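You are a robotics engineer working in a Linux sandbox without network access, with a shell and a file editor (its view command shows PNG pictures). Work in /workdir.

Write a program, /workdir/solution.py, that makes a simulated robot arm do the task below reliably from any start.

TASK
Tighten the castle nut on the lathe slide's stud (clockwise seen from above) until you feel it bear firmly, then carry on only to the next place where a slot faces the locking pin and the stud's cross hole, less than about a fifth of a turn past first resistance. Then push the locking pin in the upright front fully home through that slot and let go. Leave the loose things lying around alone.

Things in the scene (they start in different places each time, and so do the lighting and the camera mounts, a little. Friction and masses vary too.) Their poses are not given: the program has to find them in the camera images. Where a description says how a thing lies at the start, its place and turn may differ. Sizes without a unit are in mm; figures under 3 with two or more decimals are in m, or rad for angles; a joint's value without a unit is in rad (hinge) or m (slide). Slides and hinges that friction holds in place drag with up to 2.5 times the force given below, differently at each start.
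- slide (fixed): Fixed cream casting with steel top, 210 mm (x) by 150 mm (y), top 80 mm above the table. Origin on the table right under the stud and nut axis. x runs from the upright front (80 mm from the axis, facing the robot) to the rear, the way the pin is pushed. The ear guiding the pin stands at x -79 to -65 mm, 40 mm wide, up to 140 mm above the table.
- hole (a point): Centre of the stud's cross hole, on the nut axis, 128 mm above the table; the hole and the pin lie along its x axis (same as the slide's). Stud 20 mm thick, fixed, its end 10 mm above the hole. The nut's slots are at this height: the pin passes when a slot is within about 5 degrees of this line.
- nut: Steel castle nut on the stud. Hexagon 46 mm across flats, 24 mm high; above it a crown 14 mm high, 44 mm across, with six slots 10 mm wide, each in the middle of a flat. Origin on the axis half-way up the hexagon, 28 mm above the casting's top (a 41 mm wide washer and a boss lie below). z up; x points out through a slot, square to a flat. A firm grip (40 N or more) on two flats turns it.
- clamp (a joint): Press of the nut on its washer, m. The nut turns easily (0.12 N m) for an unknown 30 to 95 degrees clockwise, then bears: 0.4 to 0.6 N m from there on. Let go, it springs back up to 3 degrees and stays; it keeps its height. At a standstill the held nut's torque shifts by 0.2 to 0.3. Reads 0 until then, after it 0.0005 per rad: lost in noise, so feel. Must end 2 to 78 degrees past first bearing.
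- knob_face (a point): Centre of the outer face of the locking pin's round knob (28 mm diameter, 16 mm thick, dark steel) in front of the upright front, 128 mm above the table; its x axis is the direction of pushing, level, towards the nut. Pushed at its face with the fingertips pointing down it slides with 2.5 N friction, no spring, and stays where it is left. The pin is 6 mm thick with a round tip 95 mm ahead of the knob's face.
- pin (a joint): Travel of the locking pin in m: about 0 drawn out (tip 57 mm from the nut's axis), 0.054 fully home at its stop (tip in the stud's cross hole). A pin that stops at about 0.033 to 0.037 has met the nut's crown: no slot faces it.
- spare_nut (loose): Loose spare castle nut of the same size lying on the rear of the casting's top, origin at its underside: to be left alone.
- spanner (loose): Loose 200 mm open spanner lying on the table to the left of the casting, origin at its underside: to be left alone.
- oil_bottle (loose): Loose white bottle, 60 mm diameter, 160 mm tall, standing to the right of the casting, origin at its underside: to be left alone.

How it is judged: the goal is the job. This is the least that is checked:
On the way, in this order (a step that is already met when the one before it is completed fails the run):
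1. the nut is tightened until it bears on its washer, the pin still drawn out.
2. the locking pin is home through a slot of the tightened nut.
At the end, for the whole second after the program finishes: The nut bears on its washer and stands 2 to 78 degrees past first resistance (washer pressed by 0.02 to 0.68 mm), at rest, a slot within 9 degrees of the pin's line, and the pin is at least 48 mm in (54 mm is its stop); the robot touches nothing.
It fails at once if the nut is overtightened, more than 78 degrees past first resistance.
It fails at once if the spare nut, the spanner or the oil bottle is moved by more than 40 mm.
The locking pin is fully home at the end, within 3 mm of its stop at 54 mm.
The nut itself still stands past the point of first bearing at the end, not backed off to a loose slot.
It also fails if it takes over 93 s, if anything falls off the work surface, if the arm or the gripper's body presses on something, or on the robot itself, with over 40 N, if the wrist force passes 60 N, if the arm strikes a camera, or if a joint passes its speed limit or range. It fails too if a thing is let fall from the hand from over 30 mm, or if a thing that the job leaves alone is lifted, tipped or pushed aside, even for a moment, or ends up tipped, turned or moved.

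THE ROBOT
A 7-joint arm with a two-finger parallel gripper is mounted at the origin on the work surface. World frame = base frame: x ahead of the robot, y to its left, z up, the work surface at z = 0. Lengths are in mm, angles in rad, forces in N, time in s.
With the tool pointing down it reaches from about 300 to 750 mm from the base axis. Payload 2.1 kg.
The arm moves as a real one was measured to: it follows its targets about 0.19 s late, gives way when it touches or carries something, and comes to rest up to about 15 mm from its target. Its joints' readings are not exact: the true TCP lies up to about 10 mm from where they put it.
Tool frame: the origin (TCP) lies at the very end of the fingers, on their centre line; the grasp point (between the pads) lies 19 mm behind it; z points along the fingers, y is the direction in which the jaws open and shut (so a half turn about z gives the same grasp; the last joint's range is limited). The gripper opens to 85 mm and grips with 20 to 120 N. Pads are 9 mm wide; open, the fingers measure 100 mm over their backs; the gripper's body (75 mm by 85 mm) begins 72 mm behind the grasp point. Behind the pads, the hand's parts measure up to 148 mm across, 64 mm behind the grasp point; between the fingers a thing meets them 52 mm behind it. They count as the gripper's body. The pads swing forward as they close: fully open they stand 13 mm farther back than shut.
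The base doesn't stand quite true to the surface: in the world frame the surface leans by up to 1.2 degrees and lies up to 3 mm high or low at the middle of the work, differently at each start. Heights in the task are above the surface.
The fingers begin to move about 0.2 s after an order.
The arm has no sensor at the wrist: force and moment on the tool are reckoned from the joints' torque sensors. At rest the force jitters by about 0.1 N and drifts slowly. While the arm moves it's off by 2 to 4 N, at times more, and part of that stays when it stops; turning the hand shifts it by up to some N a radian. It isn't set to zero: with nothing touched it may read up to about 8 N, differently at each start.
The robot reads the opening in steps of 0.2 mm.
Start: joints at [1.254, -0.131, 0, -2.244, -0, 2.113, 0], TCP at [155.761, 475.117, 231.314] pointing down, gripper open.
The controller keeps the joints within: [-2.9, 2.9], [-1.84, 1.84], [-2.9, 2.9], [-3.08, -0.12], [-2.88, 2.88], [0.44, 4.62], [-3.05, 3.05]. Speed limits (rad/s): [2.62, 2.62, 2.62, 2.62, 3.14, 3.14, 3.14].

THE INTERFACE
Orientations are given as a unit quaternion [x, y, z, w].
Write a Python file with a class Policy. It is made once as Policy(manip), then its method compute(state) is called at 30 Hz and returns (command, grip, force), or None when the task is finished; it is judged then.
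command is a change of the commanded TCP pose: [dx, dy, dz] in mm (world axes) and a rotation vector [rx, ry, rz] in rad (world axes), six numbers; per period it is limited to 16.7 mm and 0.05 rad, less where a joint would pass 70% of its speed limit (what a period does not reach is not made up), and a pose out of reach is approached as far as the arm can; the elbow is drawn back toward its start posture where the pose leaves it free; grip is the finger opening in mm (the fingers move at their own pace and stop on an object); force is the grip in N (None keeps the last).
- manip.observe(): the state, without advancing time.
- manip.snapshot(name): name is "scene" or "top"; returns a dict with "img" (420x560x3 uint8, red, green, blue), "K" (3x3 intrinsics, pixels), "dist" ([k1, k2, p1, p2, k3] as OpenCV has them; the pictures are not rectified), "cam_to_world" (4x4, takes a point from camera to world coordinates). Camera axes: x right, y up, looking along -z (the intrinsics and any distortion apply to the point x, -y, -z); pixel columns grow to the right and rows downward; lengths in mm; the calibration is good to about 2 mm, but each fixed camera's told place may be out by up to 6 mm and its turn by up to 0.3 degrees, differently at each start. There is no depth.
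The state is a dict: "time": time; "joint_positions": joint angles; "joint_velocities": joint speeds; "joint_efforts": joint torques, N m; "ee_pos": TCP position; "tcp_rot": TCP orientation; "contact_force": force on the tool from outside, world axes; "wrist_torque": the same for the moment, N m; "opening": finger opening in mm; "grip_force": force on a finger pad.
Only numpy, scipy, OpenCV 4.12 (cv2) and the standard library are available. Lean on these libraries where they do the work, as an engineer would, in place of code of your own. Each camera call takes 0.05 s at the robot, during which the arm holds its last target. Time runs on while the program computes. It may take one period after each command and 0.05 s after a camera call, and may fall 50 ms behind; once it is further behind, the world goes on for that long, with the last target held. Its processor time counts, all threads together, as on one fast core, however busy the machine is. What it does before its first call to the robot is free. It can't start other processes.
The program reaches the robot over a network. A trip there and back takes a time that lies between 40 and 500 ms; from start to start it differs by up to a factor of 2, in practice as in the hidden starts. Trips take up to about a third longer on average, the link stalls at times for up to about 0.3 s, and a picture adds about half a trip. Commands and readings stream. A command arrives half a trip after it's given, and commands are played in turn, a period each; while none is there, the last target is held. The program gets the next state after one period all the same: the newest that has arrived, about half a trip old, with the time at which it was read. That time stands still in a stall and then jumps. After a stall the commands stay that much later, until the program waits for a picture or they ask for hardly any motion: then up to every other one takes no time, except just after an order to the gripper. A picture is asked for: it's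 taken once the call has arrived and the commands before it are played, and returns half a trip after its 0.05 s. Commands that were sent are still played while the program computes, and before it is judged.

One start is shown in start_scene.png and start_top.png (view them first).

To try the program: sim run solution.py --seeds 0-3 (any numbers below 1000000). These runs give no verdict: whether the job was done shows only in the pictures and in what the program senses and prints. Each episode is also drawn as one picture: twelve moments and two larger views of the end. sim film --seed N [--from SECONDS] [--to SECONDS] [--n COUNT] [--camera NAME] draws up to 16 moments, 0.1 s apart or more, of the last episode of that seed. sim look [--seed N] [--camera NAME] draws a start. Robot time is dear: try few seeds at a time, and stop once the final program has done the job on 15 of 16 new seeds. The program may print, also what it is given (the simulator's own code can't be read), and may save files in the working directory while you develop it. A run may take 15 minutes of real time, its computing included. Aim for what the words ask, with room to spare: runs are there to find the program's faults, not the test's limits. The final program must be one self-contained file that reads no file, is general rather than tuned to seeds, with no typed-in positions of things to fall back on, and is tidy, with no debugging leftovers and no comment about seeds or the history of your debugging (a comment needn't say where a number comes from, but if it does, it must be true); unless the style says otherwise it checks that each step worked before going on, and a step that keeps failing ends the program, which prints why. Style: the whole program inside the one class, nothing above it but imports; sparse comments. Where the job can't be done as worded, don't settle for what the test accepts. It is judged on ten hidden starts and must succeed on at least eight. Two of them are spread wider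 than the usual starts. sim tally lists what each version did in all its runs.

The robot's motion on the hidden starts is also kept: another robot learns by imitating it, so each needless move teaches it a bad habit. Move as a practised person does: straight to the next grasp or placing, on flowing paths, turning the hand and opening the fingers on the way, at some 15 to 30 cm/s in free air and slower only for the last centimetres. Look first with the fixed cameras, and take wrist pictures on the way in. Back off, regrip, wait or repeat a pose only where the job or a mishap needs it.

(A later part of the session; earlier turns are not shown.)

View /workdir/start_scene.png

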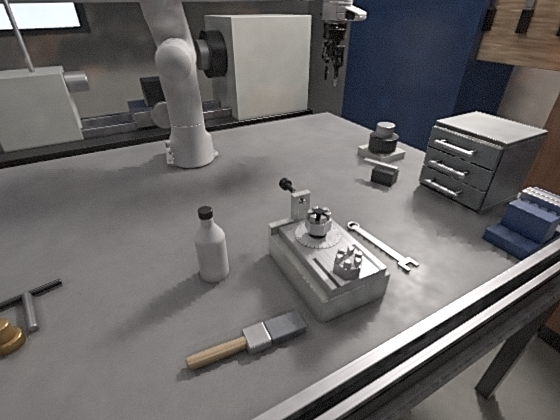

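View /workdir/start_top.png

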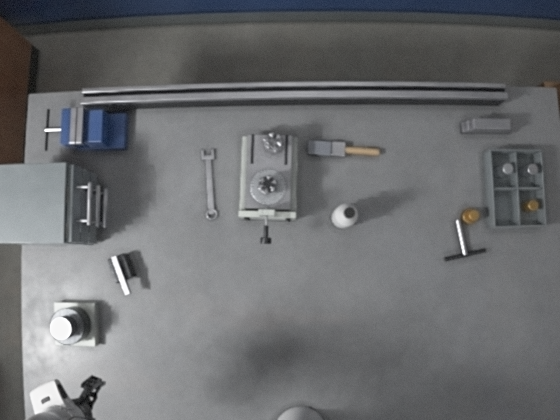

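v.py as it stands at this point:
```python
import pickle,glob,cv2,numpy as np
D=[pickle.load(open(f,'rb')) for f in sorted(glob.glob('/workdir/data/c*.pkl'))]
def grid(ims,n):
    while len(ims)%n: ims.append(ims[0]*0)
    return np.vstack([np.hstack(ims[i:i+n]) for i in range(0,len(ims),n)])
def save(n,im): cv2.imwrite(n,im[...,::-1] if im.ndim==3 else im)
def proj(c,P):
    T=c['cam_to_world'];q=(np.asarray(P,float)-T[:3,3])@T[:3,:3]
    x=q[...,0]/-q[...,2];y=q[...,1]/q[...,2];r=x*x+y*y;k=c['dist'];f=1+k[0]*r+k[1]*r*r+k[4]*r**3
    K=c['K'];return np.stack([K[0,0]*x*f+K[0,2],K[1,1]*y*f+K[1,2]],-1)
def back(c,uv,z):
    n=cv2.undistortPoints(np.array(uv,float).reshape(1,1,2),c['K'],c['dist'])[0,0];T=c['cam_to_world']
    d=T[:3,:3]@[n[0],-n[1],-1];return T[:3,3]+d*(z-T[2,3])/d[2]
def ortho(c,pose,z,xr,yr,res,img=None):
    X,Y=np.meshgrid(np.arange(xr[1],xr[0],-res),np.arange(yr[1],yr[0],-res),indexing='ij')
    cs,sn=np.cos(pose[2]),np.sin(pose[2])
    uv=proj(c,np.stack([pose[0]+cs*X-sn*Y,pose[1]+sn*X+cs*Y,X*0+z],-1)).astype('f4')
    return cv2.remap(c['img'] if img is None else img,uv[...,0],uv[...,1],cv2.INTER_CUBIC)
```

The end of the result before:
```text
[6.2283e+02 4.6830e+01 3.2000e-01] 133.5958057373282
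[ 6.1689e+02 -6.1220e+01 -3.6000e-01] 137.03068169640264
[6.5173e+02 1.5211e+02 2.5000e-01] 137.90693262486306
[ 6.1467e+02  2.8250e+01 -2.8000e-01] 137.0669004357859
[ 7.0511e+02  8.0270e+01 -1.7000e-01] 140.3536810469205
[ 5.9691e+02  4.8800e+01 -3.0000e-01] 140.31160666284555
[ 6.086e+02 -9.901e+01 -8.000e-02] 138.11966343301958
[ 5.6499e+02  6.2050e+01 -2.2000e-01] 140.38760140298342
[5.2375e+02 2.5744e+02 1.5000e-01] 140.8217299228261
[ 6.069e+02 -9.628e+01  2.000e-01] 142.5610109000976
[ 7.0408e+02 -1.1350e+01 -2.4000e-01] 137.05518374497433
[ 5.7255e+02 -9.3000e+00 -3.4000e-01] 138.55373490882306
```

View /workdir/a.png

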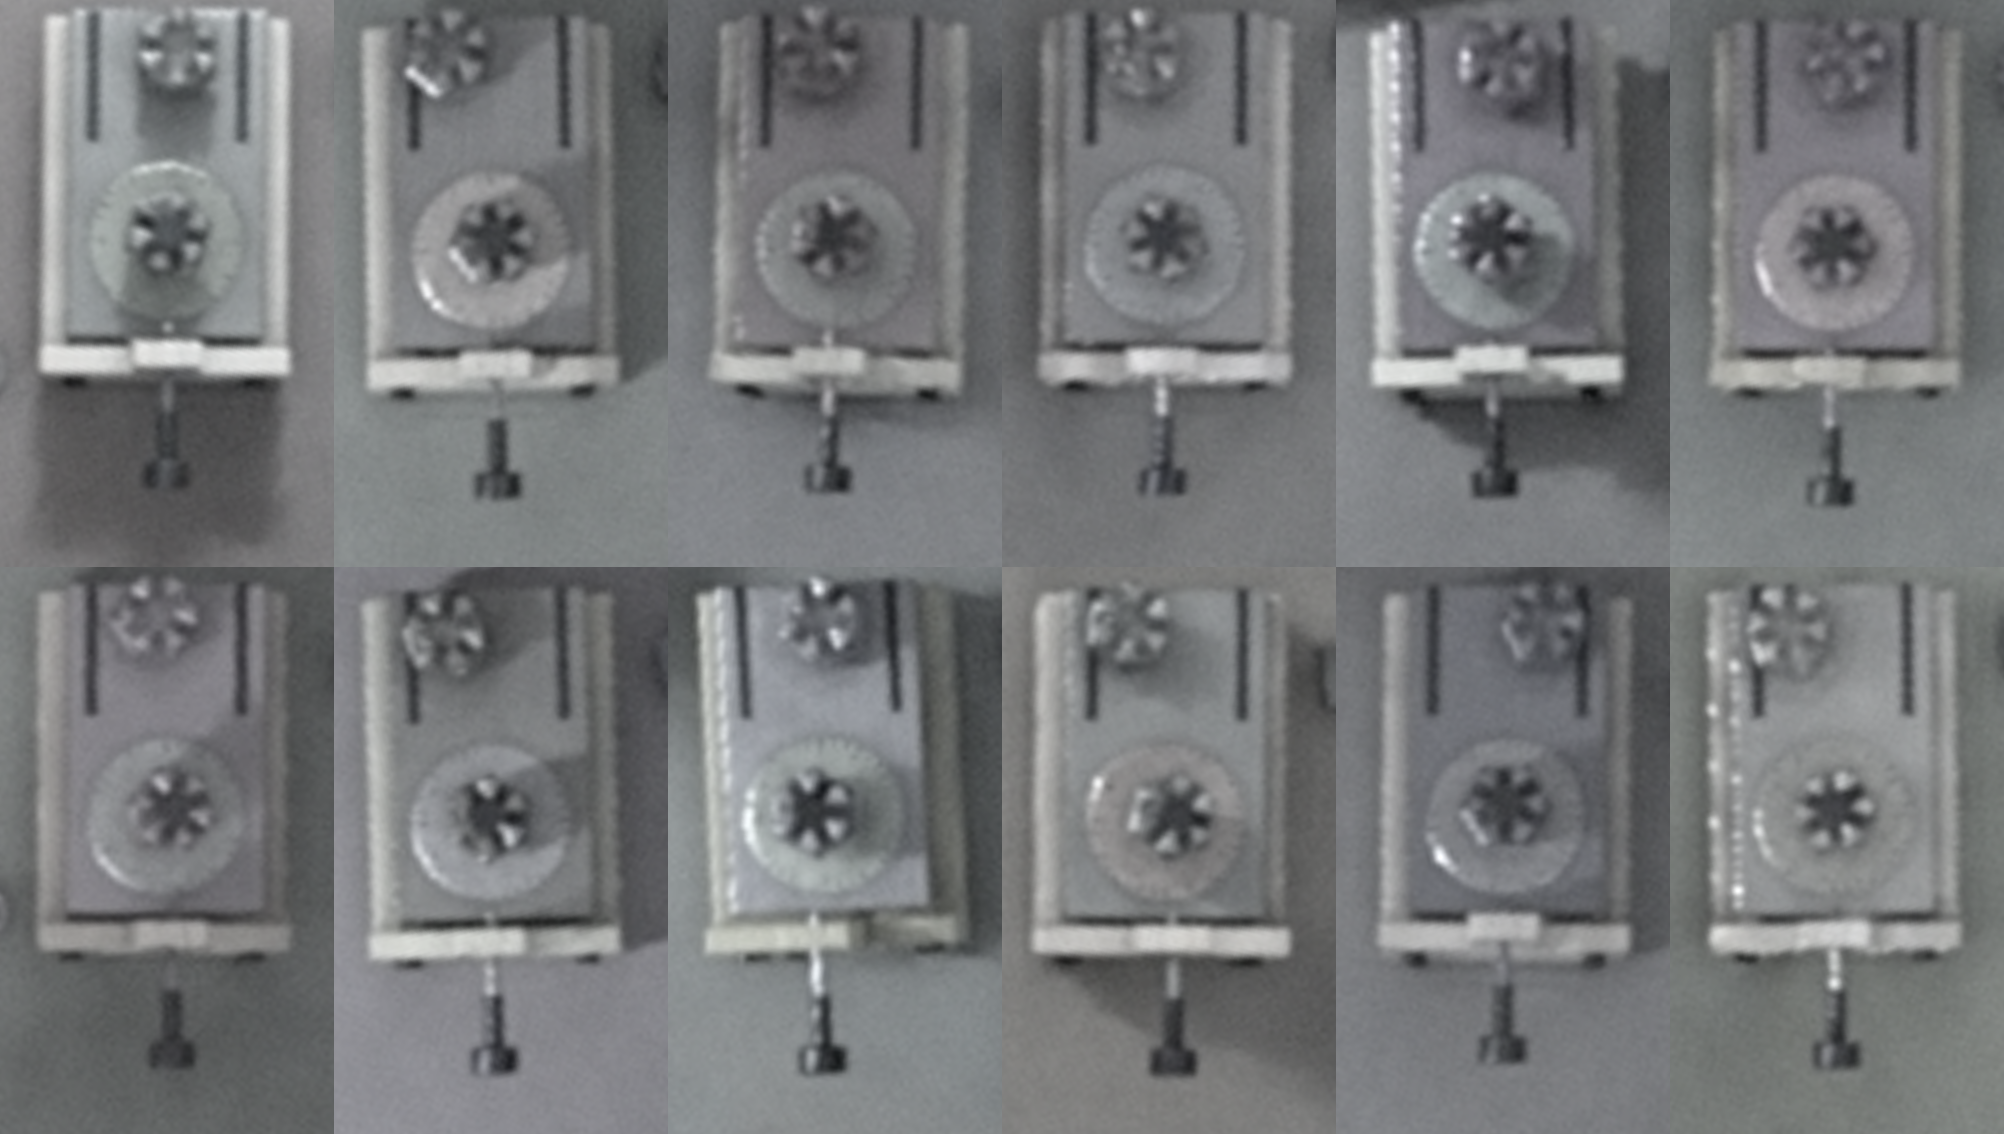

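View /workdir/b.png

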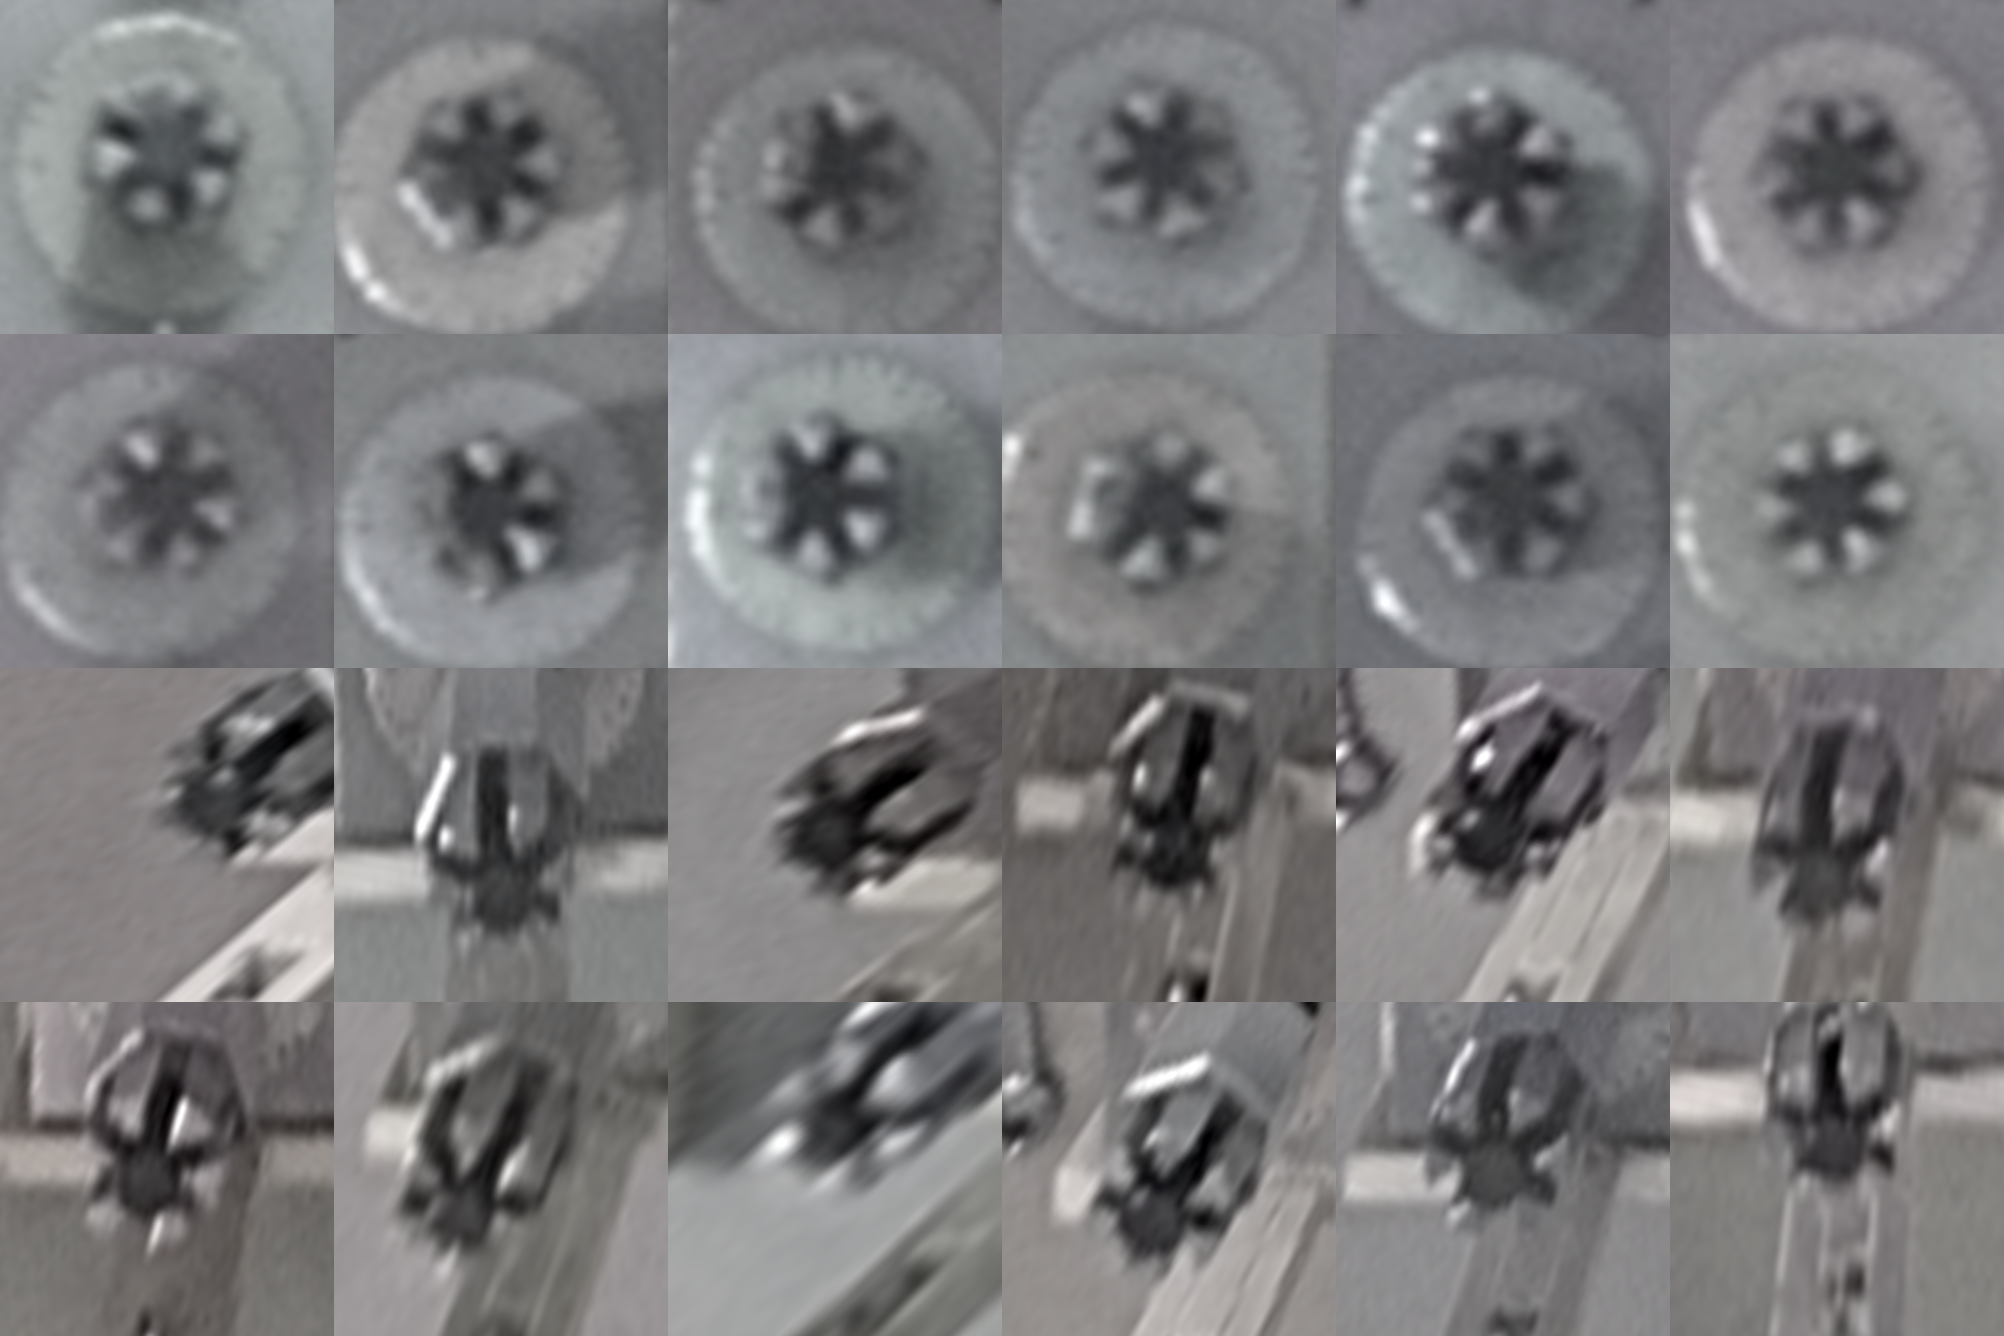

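```bash
cd /workdir; cat > t2.py <<'E'
from v import *
from scipy.optimize import minimize
from scipy.ndimage import map_coordinates as mc
P0=np.load('P0.npy')
def W(p,q):
    c,s=np.cos(p[2]),np.sin(p[2]);q=np.asarray(q,float)
    return q@np.array([[c,s,0],[-s,c,0],[0,0,1]])+[p[0],p[1],0]
def pairs(gy=45,gx=58,kx=-144,sl=-105):
    A=[];B=[]
    for s in(1,-1):
        for x in np.arange(gx+4,126,4):
            for e in(1,-1): A.append((x,s*gy,80));B.append((x,s*gy+e*6,80))
        for k in range(4):A.append((gx+2.5,s*gy,80));B.append((gx-2.5,s*gy,80))
    for a in np.arange(0,6.28,.3):
        A.append((7*np.cos(a),7*np.sin(a),138));B.append((15*np.cos(a),15*np.sin(a),135))
    return np.array(A),np.array(B)
def fit(c,p0,top):
    g=cv2.GaussianBlur(np.log(c['img'].mean(2)+10),(0,0),.7)
    A,B=pairs()
    # knob silhouette
    eye=c['cam_to_world'][:3,3]
    def cost(p):
        p=[p[0],p[1],p[2]/100]
        f=lambda q:mc(g,proj(c,W(p,q)).T[::-1],order=1)
        k=[(x,s*11.5,128) for x in(-149,-146,-143,-140) for s in(1,-1)]+[(x,s*3.5,128) for x in range(-130,-108,4) for s in(1,-1)]
        l=[(x,s*17,128) for x in(-149,-146,-143,-140) for s in(1,-1)]+[(x,s*9,128) for x in range(-130,-108,4) for s in(1,-1)]
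        if top:
            k+=[(-149.5,y,128) for y in(-9,-3,3,9)];l+=[(-155,y,128) for y in(-9,-3,3,9)]
        return np.tanh(2*(f(np.vstack([A,k]))-f(np.vstack([B,l])))).mean()
    x0=np.array([p0[0],p0[1],p0[2]*100])
    G=[x0+[a,b,0] for a in range(-24,25,3) for b in range(-18,19,3)] if not top else [x0+[a,b,e] for a in range(-6,7,3) for b in range(-6,7,3) for e in(-4,-2,0,2,4)]
    x0=min(G,key=cost)
    r=minimize(cost,x0,method='Nelder-Mead',options=dict(initial_simplex=x0+np.vstack([np.zeros(3),1.5*np.eye(3)]),xatol=.02))
    return np.array([r.x[0],r.x[1],r.x[2]/100]),r.fun
PT=[];PS=[]
for d,p in zip(D,P0):
    a,fa=fit(d['top'],p,1);b,fb=fit(d['scene'],a,0);PT.append(a);PS.append(b)
    print(a[:2].round(1),np.degrees(a[2]).round(1),round(fa,2),(b-a)[:2].round(1),np.degrees(b-a)[2].round(1),round(fb,2))
np.save('PT.npy',PT);np.save('PS.npy',PS)
ims=[]
for c,P in(('top',PT),('scene',PS)):
  for z in (80,128,138):
    m=np.mean([ortho(d[c],p,z,(-170,150),(-90,90),1/3) for d,p in zip(D,P)],0)
    m=np.clip((m-30)*1.5,0,255).astype('u1').copy()
    for x in range(-150,150,50): cv2.line(m,(0,(150-x)*3),(20,(150-x)*3),(255,0,0))
    for y in (-45,0,45): cv2.line(m,((90-y)*3,0),((90-y)*3,20),(255,0,0))
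    cv2.circle(m,(270,450),2,(255,0,0),-1)
    ims.append(m)
save('a.png',grid(ims,3))
E
python3 t2.py
```

View /workdir/a.png

```text
[630.2  49.6] 18.1 -0.49 [ 21.3 -11.5] 0.0 -0.45
[621.4 -57.2] -19.4 -0.52 [-14.5  -0.8] -0.1 -0.53
[655. 151.] 13.1 -0.56 [-0.4  2. ] 1.5 -0.52
[620.5  28.5] -16.3 -0.58 [-3.3 -1.7] 0.8 -0.66
[707.2  83.7] -8.7 -0.54 [4.7 0.1] 0.3 -0.68
[598.2  49.6] -17.3 -0.55 [-5.2  3.8] 0.5 -0.69
[611.9 -98.6] -4.8 -0.58 [0.2 4.6] 0.1 -0.77
[565.9  67.2] -10.7 -0.49 [-3.8  6. ] -0.1 -0.42
[526.1 263.6] 11.3 -0.67 [15.3 -5.7] 0.4 -0.34
[605.7 -94.8] 11.0 -0.55 [-10.1  -0.3] -0.2 -0.55
[707.5 -14.4] -14.4 -0.49 [0.5 3.7] -0.0 -0.66
[575.   -8.1] -18.9 -0.48 [19.1 -8.5] 0.5 -0.54
```

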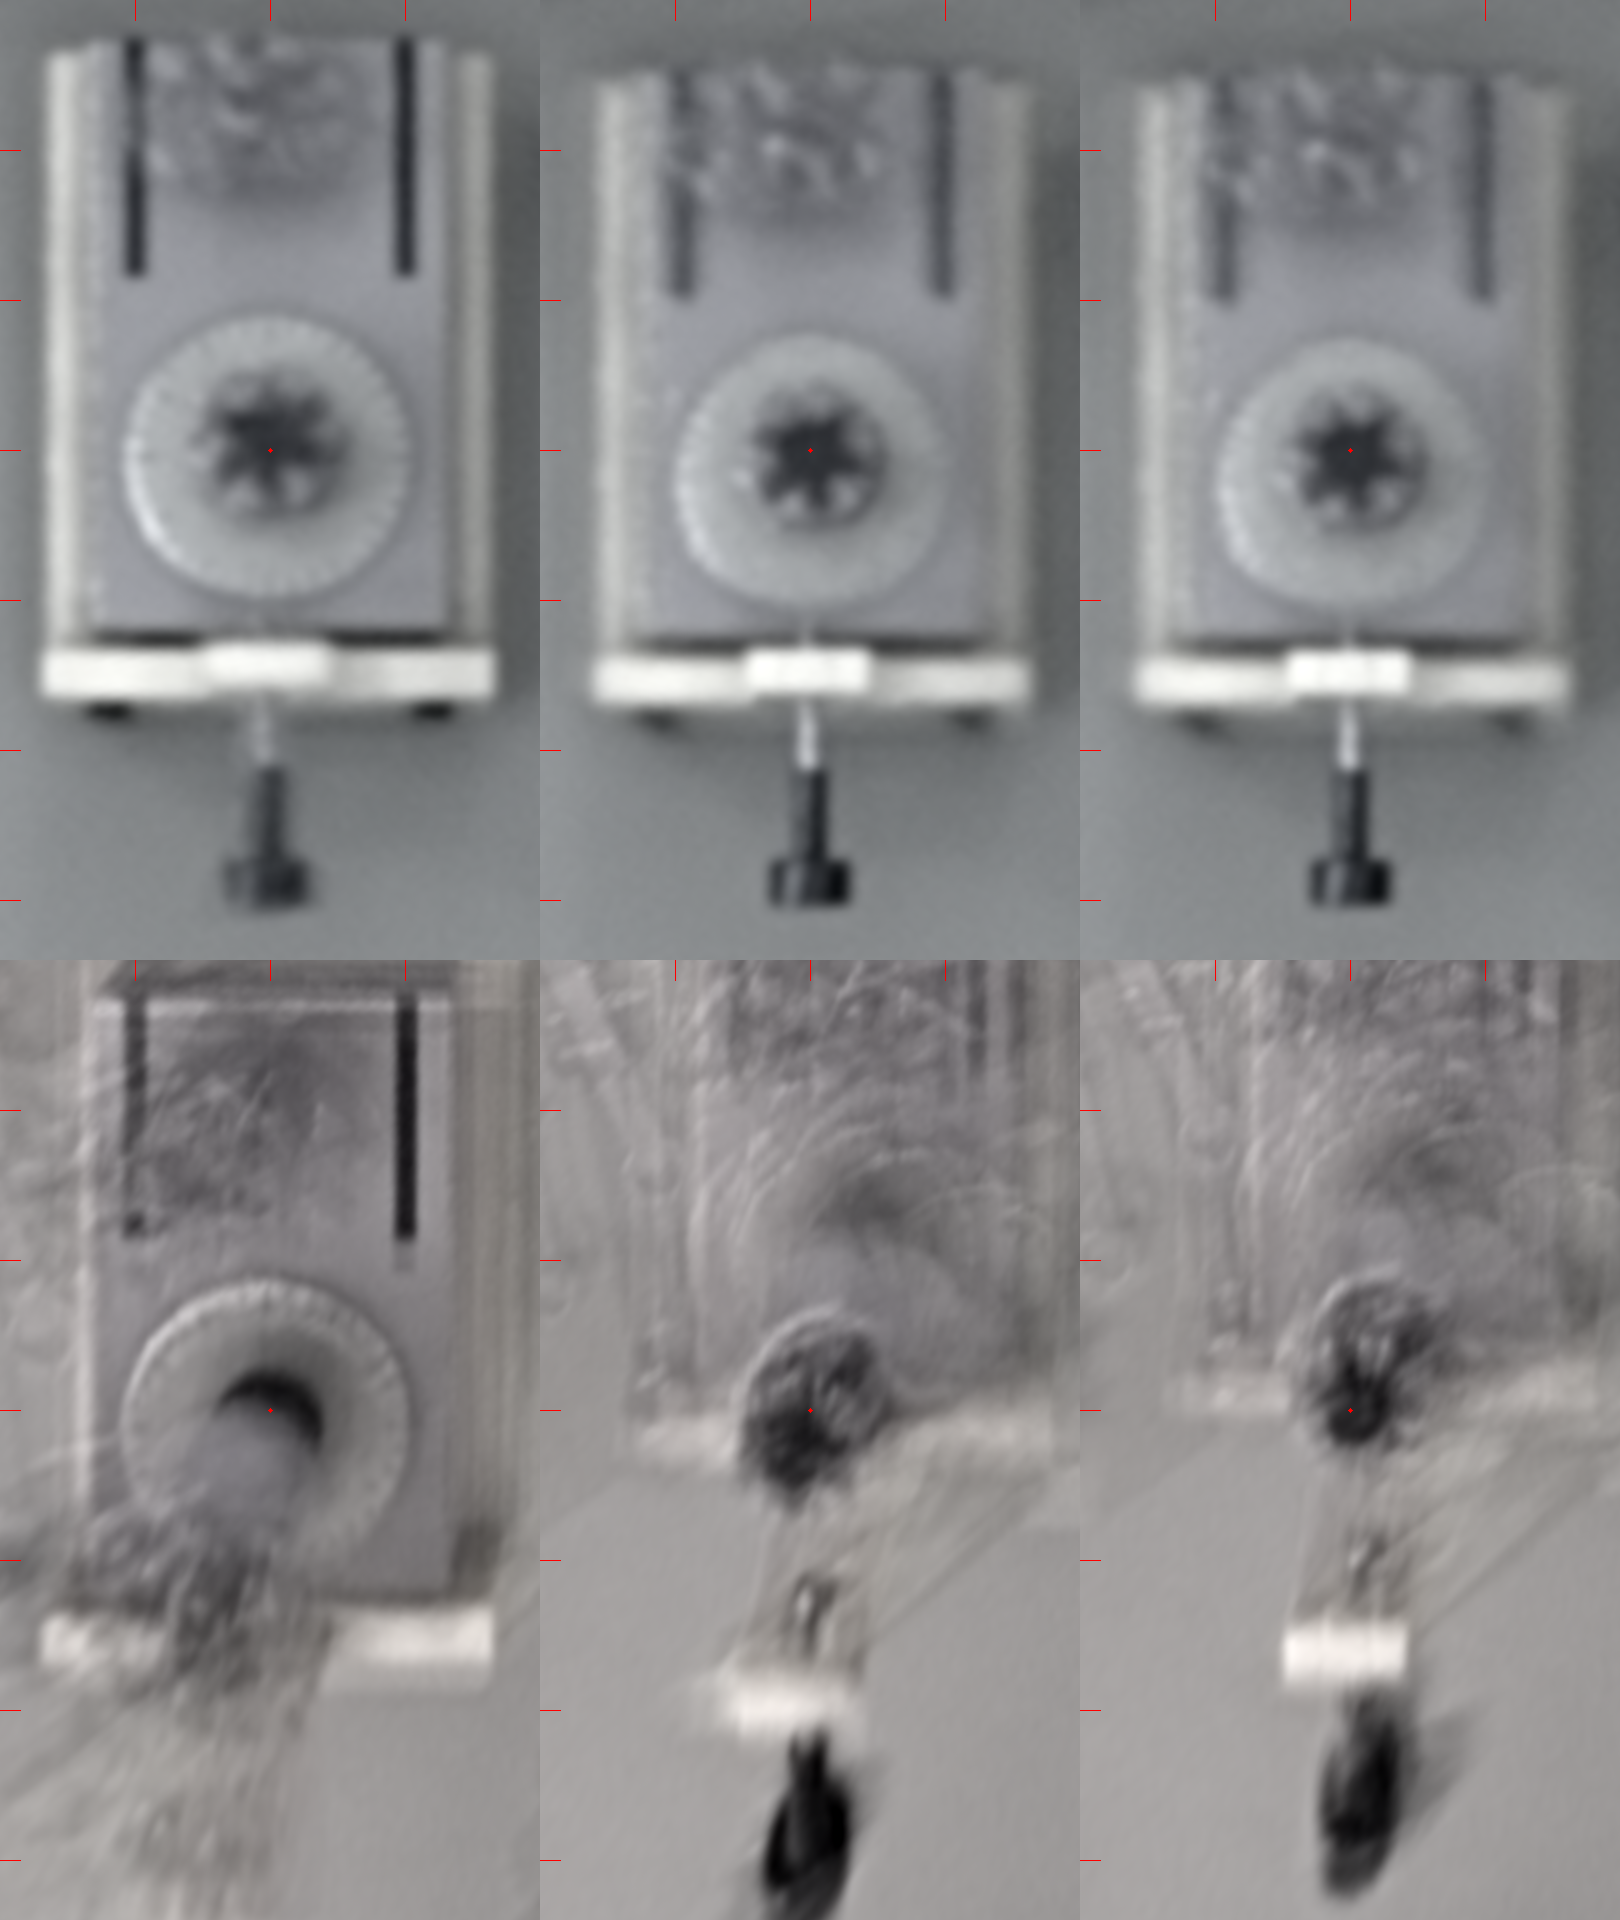

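```bash
cd /workdir; cat > vis.txt <<'E'
    # ---------------------------------------------------------------- vision

    @staticmethod
    def place(pose, points):
        """Slide-frame points in the world, for a slide pose (x, y, z, yaw)."""
        c, s = np.cos(pose[3]), np.sin(pose[3])
        return np.asarray(points, float) @ [[c, s, 0], [-s, c, 0], [0, 0, 1]] + pose[:3]

    def picture(self, name):
        shot = self.manip.snapshot(name)
        shot["log"] = np.log(shot["img"].mean(axis=2, dtype=np.float32) + 10)
        shot["eye"] = shot["cam_to_world"][:3, 3]
        return shot

    @staticmethod
    def sample(shot, image, points):
        """Values of an image at world points."""
        q = (points - shot["eye"]) @ shot["cam_to_world"][:3, :3]
        x, y = -q[..., 0] / q[..., 2], q[..., 1] / q[..., 2]
        k1, k2, p1, p2, k3 = shot["dist"]
        r = x * x + y * y
        f = 1 + r * (k1 + r * (k2 + r * k3))
        x, y = (x * f + 2 * p1 * x * y + p2 * (r + 2 * x * x),
                y * f + 2 * p2 * x * y + p1 * (r + 2 * y * y))
        K = shot["K"]
        return ndimage.map_coordinates(image, [K[1, 1] * y + K[1, 2], K[0, 0] * x + K[0, 2]],
                                       order=1, mode="nearest")

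    def search_slide(self, top):
        """Rough pose: where the grooves, the stud and the knob all look dark from above."""
        dark = cv2.morphologyEx(cv2.GaussianBlur(top["log"], (0, 0), 0.8), cv2.MORPH_BLACKHAT,
                                np.ones((13, 13), np.uint8)).clip(0, 0.5)
        step, margin = 3, 55
        X, Y = np.meshgrid(np.arange(150, 1000, step), np.arange(-620, 620, step), indexing="ij")
        low, high = (self.sample(top, dark, np.dstack([X, Y, np.full(X.shape, z)]))
                     for z in (self.TOP_Z, self.PIN_Z))
        low, high = cv2.GaussianBlur(low, (0, 0), 0.7), cv2.GaussianBlur(high, (0, 0), 1.0)
        n, m = X.shape
        best = (-np.inf, None)
        for yaw in np.radians(np.arange(-60, 61, 3)):
            def mean(layer, points):
                cells = np.rint(self.place(np.array([0, 0, 0, yaw]), points) / step).astype(int)
                return sum(layer[margin + i:n - margin + i, margin + j:m - margin + j]
                           for i, j, _ in cells) / len(cells)
            along = (66, 78, 92, 108, 126)
            grooves = (mean(low, [(x, y, 0) for x in along for y in (-45, 45)])
                       - mean(low, [(x, y, 0) for x in along[:3] for y in (-56, 56)]))
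            stud = (mean(high, [(5, 0, 0), (-5, 0, 0), (0, 5, 0), (0, -5, 0)])
                    - mean(high, [(36, 0, 0), (-36, 0, 0), (0, 36, 0), (0, -36, 0)]))
            knob = (mean(high, [(-143, 8, 0), (-143, -8, 0), (-128, 0, 0), (-114, 0, 0)])
                    - mean(high, [(-120, 16, 0), (-120, -16, 0), (-73, 10, 0), (-73, -10, 0)]))
            score = grooves.clip(0) * stud.clip(0) * knob.clip(0)
            i, j = np.unravel_index(score.argmax(), score.shape)
            if score[i, j] > best[0]:
                cell = (i + margin, j + margin)
                best = (score[i, j], np.array([X[cell], Y[cell], 0, yaw]))
        return best[1]

    @staticmethod
    def outline(eye, centre, axis, length, radius):
        """Points on a cylinder's outline as seen from the eye, and their outward normals."""
        across = linalg.null_space([np.subtract(centre, eye)]).T
        a = np.linspace(0.05, 2 * np.pi + 0.05, 24, endpoint=False)
        normals = np.c_[np.cos(a), np.sin(a)] @ across
        axial = np.outer(normals @ axis, axis)
        radial = normals - axial
        radial /= np.linalg.norm(radial, axis=1, keepdims=True) + 1e-9
        return centre + np.sign(axial) * length / 2 + radial * radius, normals

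    def fit_slide(self, shot, guess, reach):
        """Pose that lays the model's dark-to-light edges on one picture, and their contrast."""
        eye = self.place(np.array([0, 0, 0, -guess[3]]), shot["eye"] - guess[:3])
        edges = [self.outline(eye, (-143, 0, self.PIN_Z), (1, 0, 0), 16, 14),
                 self.outline(eye, (0, 0, self.PIN_Z + 10), (0, 0, 1), 0, 10)]

        def line(start, end, normal, count):
            edges.append((np.linspace(start, end, count), np.tile(normal, (count, 1))))

        for s in (-1, 1):
            for y in (-45, 45):
                line((64, y + 3 * s, self.TOP_Z), (128, y + 3 * s, self.TOP_Z), (0, s, 0), 14)
            line((60, 45 * s - 1, self.TOP_Z), (60, 45 * s + 1, self.TOP_Z), (-1, 0, 0), 4)
            line((-130, 6 * s, self.PIN_Z), (-108, 6 * s, self.PIN_Z), (0, s, 0), 6)
            line((-72 + 7 * s, -16, 140), (-72 + 7 * s, 16, 140), (-s, 0, 0), 6)
            line((-77, 20 * s, 140), (-67, 20 * s, 140), (0, -s, 0), 3)
        points, normals = (np.vstack(part) for part in zip(*edges))
        pairs = np.array([points - 2.5 * normals, points + 2.5 * normals])
        image = cv2.GaussianBlur(shot["log"], (0, 0), 0.7)
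        unit = np.array([[1, 0, 0, 0], [0, 1, 0, 0], [0, 0, 0, 0.01]])

        def cost(shift):
            dark, light = self.sample(shot, image, self.place(guess + shift @ unit, pairs))
            return np.tanh(2 * (dark - light)).mean()

        grid = np.arange(-reach, reach + 1, 3.0)
        start = min((np.array([x, y, 0]) for x in grid for y in grid), key=cost)
        fit = optimize.minimize(cost, start, method="Nelder-Mead", options={
            "initial_simplex": start + np.eye(4, 3) * 2, "xatol": 0.05, "fatol": 1e-3})
        return guess + fit.x @ unit, -fit.fun

    def slot_angle(self, top, pose):
        """Turn of the nut's slots from the pin's line (within 30 degrees), and its clarity."""
        r, a = np.meshgrid(np.arange(13, 21), np.radians(np.arange(0, 360, 5)))
        ring = np.dstack([r * np.cos(a), r * np.sin(a), np.full(r.shape, self.PIN_Z + 4)])
        wave = -np.mean(self.sample(top, top["log"], self.place(pose, ring)) * np.exp(6j * a))
        return np.angle(wave) / 6, abs(wave)

    def locate(self):
        """The slide's pose from both cameras and the nut's turn on it; None if not seen."""
        top, scene = self.picture("top"), self.picture("scene")
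        from_top, contrast = self.fit_slide(top, self.search_slide(top), 6)
        slot, clarity = self.slot_angle(top, from_top)
        if contrast < 0.2 or clarity < 0.02:
            return None
        from_scene, scene_contrast = self.fit_slide(scene, from_top, 33)
        # Each camera fixes a sight line; the table's height is a weak third clue.
        weight = np.diag([0, 0, 1 / 3.0 ** 2])
        total = np.zeros(3)
        views = [(top, from_top, 4.5)]
        if scene_contrast > 0.15:
            views.append((scene, from_scene, 3.8))
        for shot, pose, sigma in views:
            ray = pose[:3] + (0, 0, self.HEX_Z) - shot["eye"]
            across = (np.eye(3) - np.outer(ray, ray) / (ray @ ray)) / sigma ** 2
            weight += across
            total += across @ pose[:3]
        self.note("see", from_top, from_scene, contrast, scene_contrast, slot, clarity)
        return np.append(np.linalg.solve(weight, total), from_top[3]), slot
E
cat > t3.py <<'E'
from v import *
import time
from scipy import ndimage,optimize,linalg
exec("class V:\n    TOP_Z=80;PIN_Z=128;HEX_Z=108\n    def note(s,*a): s.n=a\n"+open('vis.txt').read())
class M:
    def __init__(s,d):s.d=d
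    def snapshot(s,n):return s.d[n]
ims=[];ims2=[]
for d in D:
    v=V();v.manip=M(d);t=time.process_time();r=v.locate();t=time.process_time()-t
    _,a,b,c1,c2,sl,cl=v.n
    print(r[0][:3].round(1),np.degrees(a[3]).round(1),(r[0]-a)[:2].round(1),(b-a)[:2].round(1),np.degrees(b-a)[3].round(1),'c %.2f %.2f slot %.1f %.3f t %.2f'%(c1,c2,np.degrees(sl),cl,t))
    for c,p,L in(('top',a,ims),('scene',b,ims2)):
        u0=proj(d[c],v.place(p,(0,0,120))).round().astype(int)
        im=cv2.resize(d[c]['img'][u0[1]-20:u0[1]+20,u0[0]-20:u0[0]+20],None,fx=8,fy=8,interpolation=cv2.INTER_CUBIC)
        for k in range(6):
            an=sl+k*np.pi/3
            for s in(-5,5):
                q=[(rr*np.cos(an)-s*np.sin(an),rr*np.sin(an)+s*np.cos(an),z) for rr,z in((11,134),(21.4,134),(21.4,120))]
                uv=((proj(d[c],v.place(p,q))-u0+20.5)*8).astype(np.int32)
                cv2.polylines(im,[uv],False,(255,0,0))
        L.append(im)
save('a.png',grid(ims[:12]+ims2[:12],6))
E
python3 t3.py
```

View /workdir/a.png

```text
[630.4  44.8  -2.5] 18.3 [ 1.4 -4.3] [ 10.8 -13.4] -0.8 c 0.41 0.47 slot 14.4 0.137 t 0.11
[614.3 -58.3   2.6] -19.5 [-5.4 -1.9] [-17.  -0.] 0.1 c 0.44 0.48 slot 5.6 0.132 t 0.11
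[653.7 151.5  -0. ] 13.1 [0.8 0.9] [1.2 1.6] 2.1 c 0.47 0.47 slot 15.5 0.081 t 0.10
[6.171e+02 2.840e+01 4.000e-01] -16.5 [-1.3 -1. ] [-3.6 -0.9] 0.4 c 0.49 0.58 slot -12.9 0.106 t 0.10
[706.2  84.2  -0. ] -8.8 [0.2 0.2] [0.3 0.3] 0.5 c 0.47 0.64 slot 25.1 0.146 t 0.10
[594.8  51.4   1.4] -17.5 [-1.8  1. ] [-8.   4.5] 0.6 c 0.46 0.58 slot 5.5 0.119 t 0.10
[ 6.106e+02 -9.600e+01  4.000e-01] -4.9 [0.1 2.3] [-1.   4.4] 0.1 c 0.48 0.67 slot -11.0 0.114 t 0.10
[563.7  69.7   1. ] -10.7 [-0.3  2. ] [-4.5  6.3] -0.1 c 0.44 0.44 slot 22.5 0.130 t 0.10
[528.8 265.5  -2.4] 11.1 [4.3 2. ] [17.4 -6.1] 0.8 c 0.56 0.38 slot 27.0 0.163 t 0.09
[601.6 -95.9   1.7] 11.0 [-3.1 -1.2] [-11.3  -0.5] -0.3 c 0.48 0.55 slot 18.5 0.116 t 0.09
[ 7.059e+02 -1.170e+01  3.000e-01] -14.4 [0.5 1.9] [-0.   3.8] -0.0 c 0.42 0.60 slot 2.5 0.108 t 0.09
[577.3  -9.1  -2.4] -19.0 [ 3.5 -1.4] [13.8 -5.9] 0.2 c 0.42 0.48 slot 6.5 0.150 t 0.10
```

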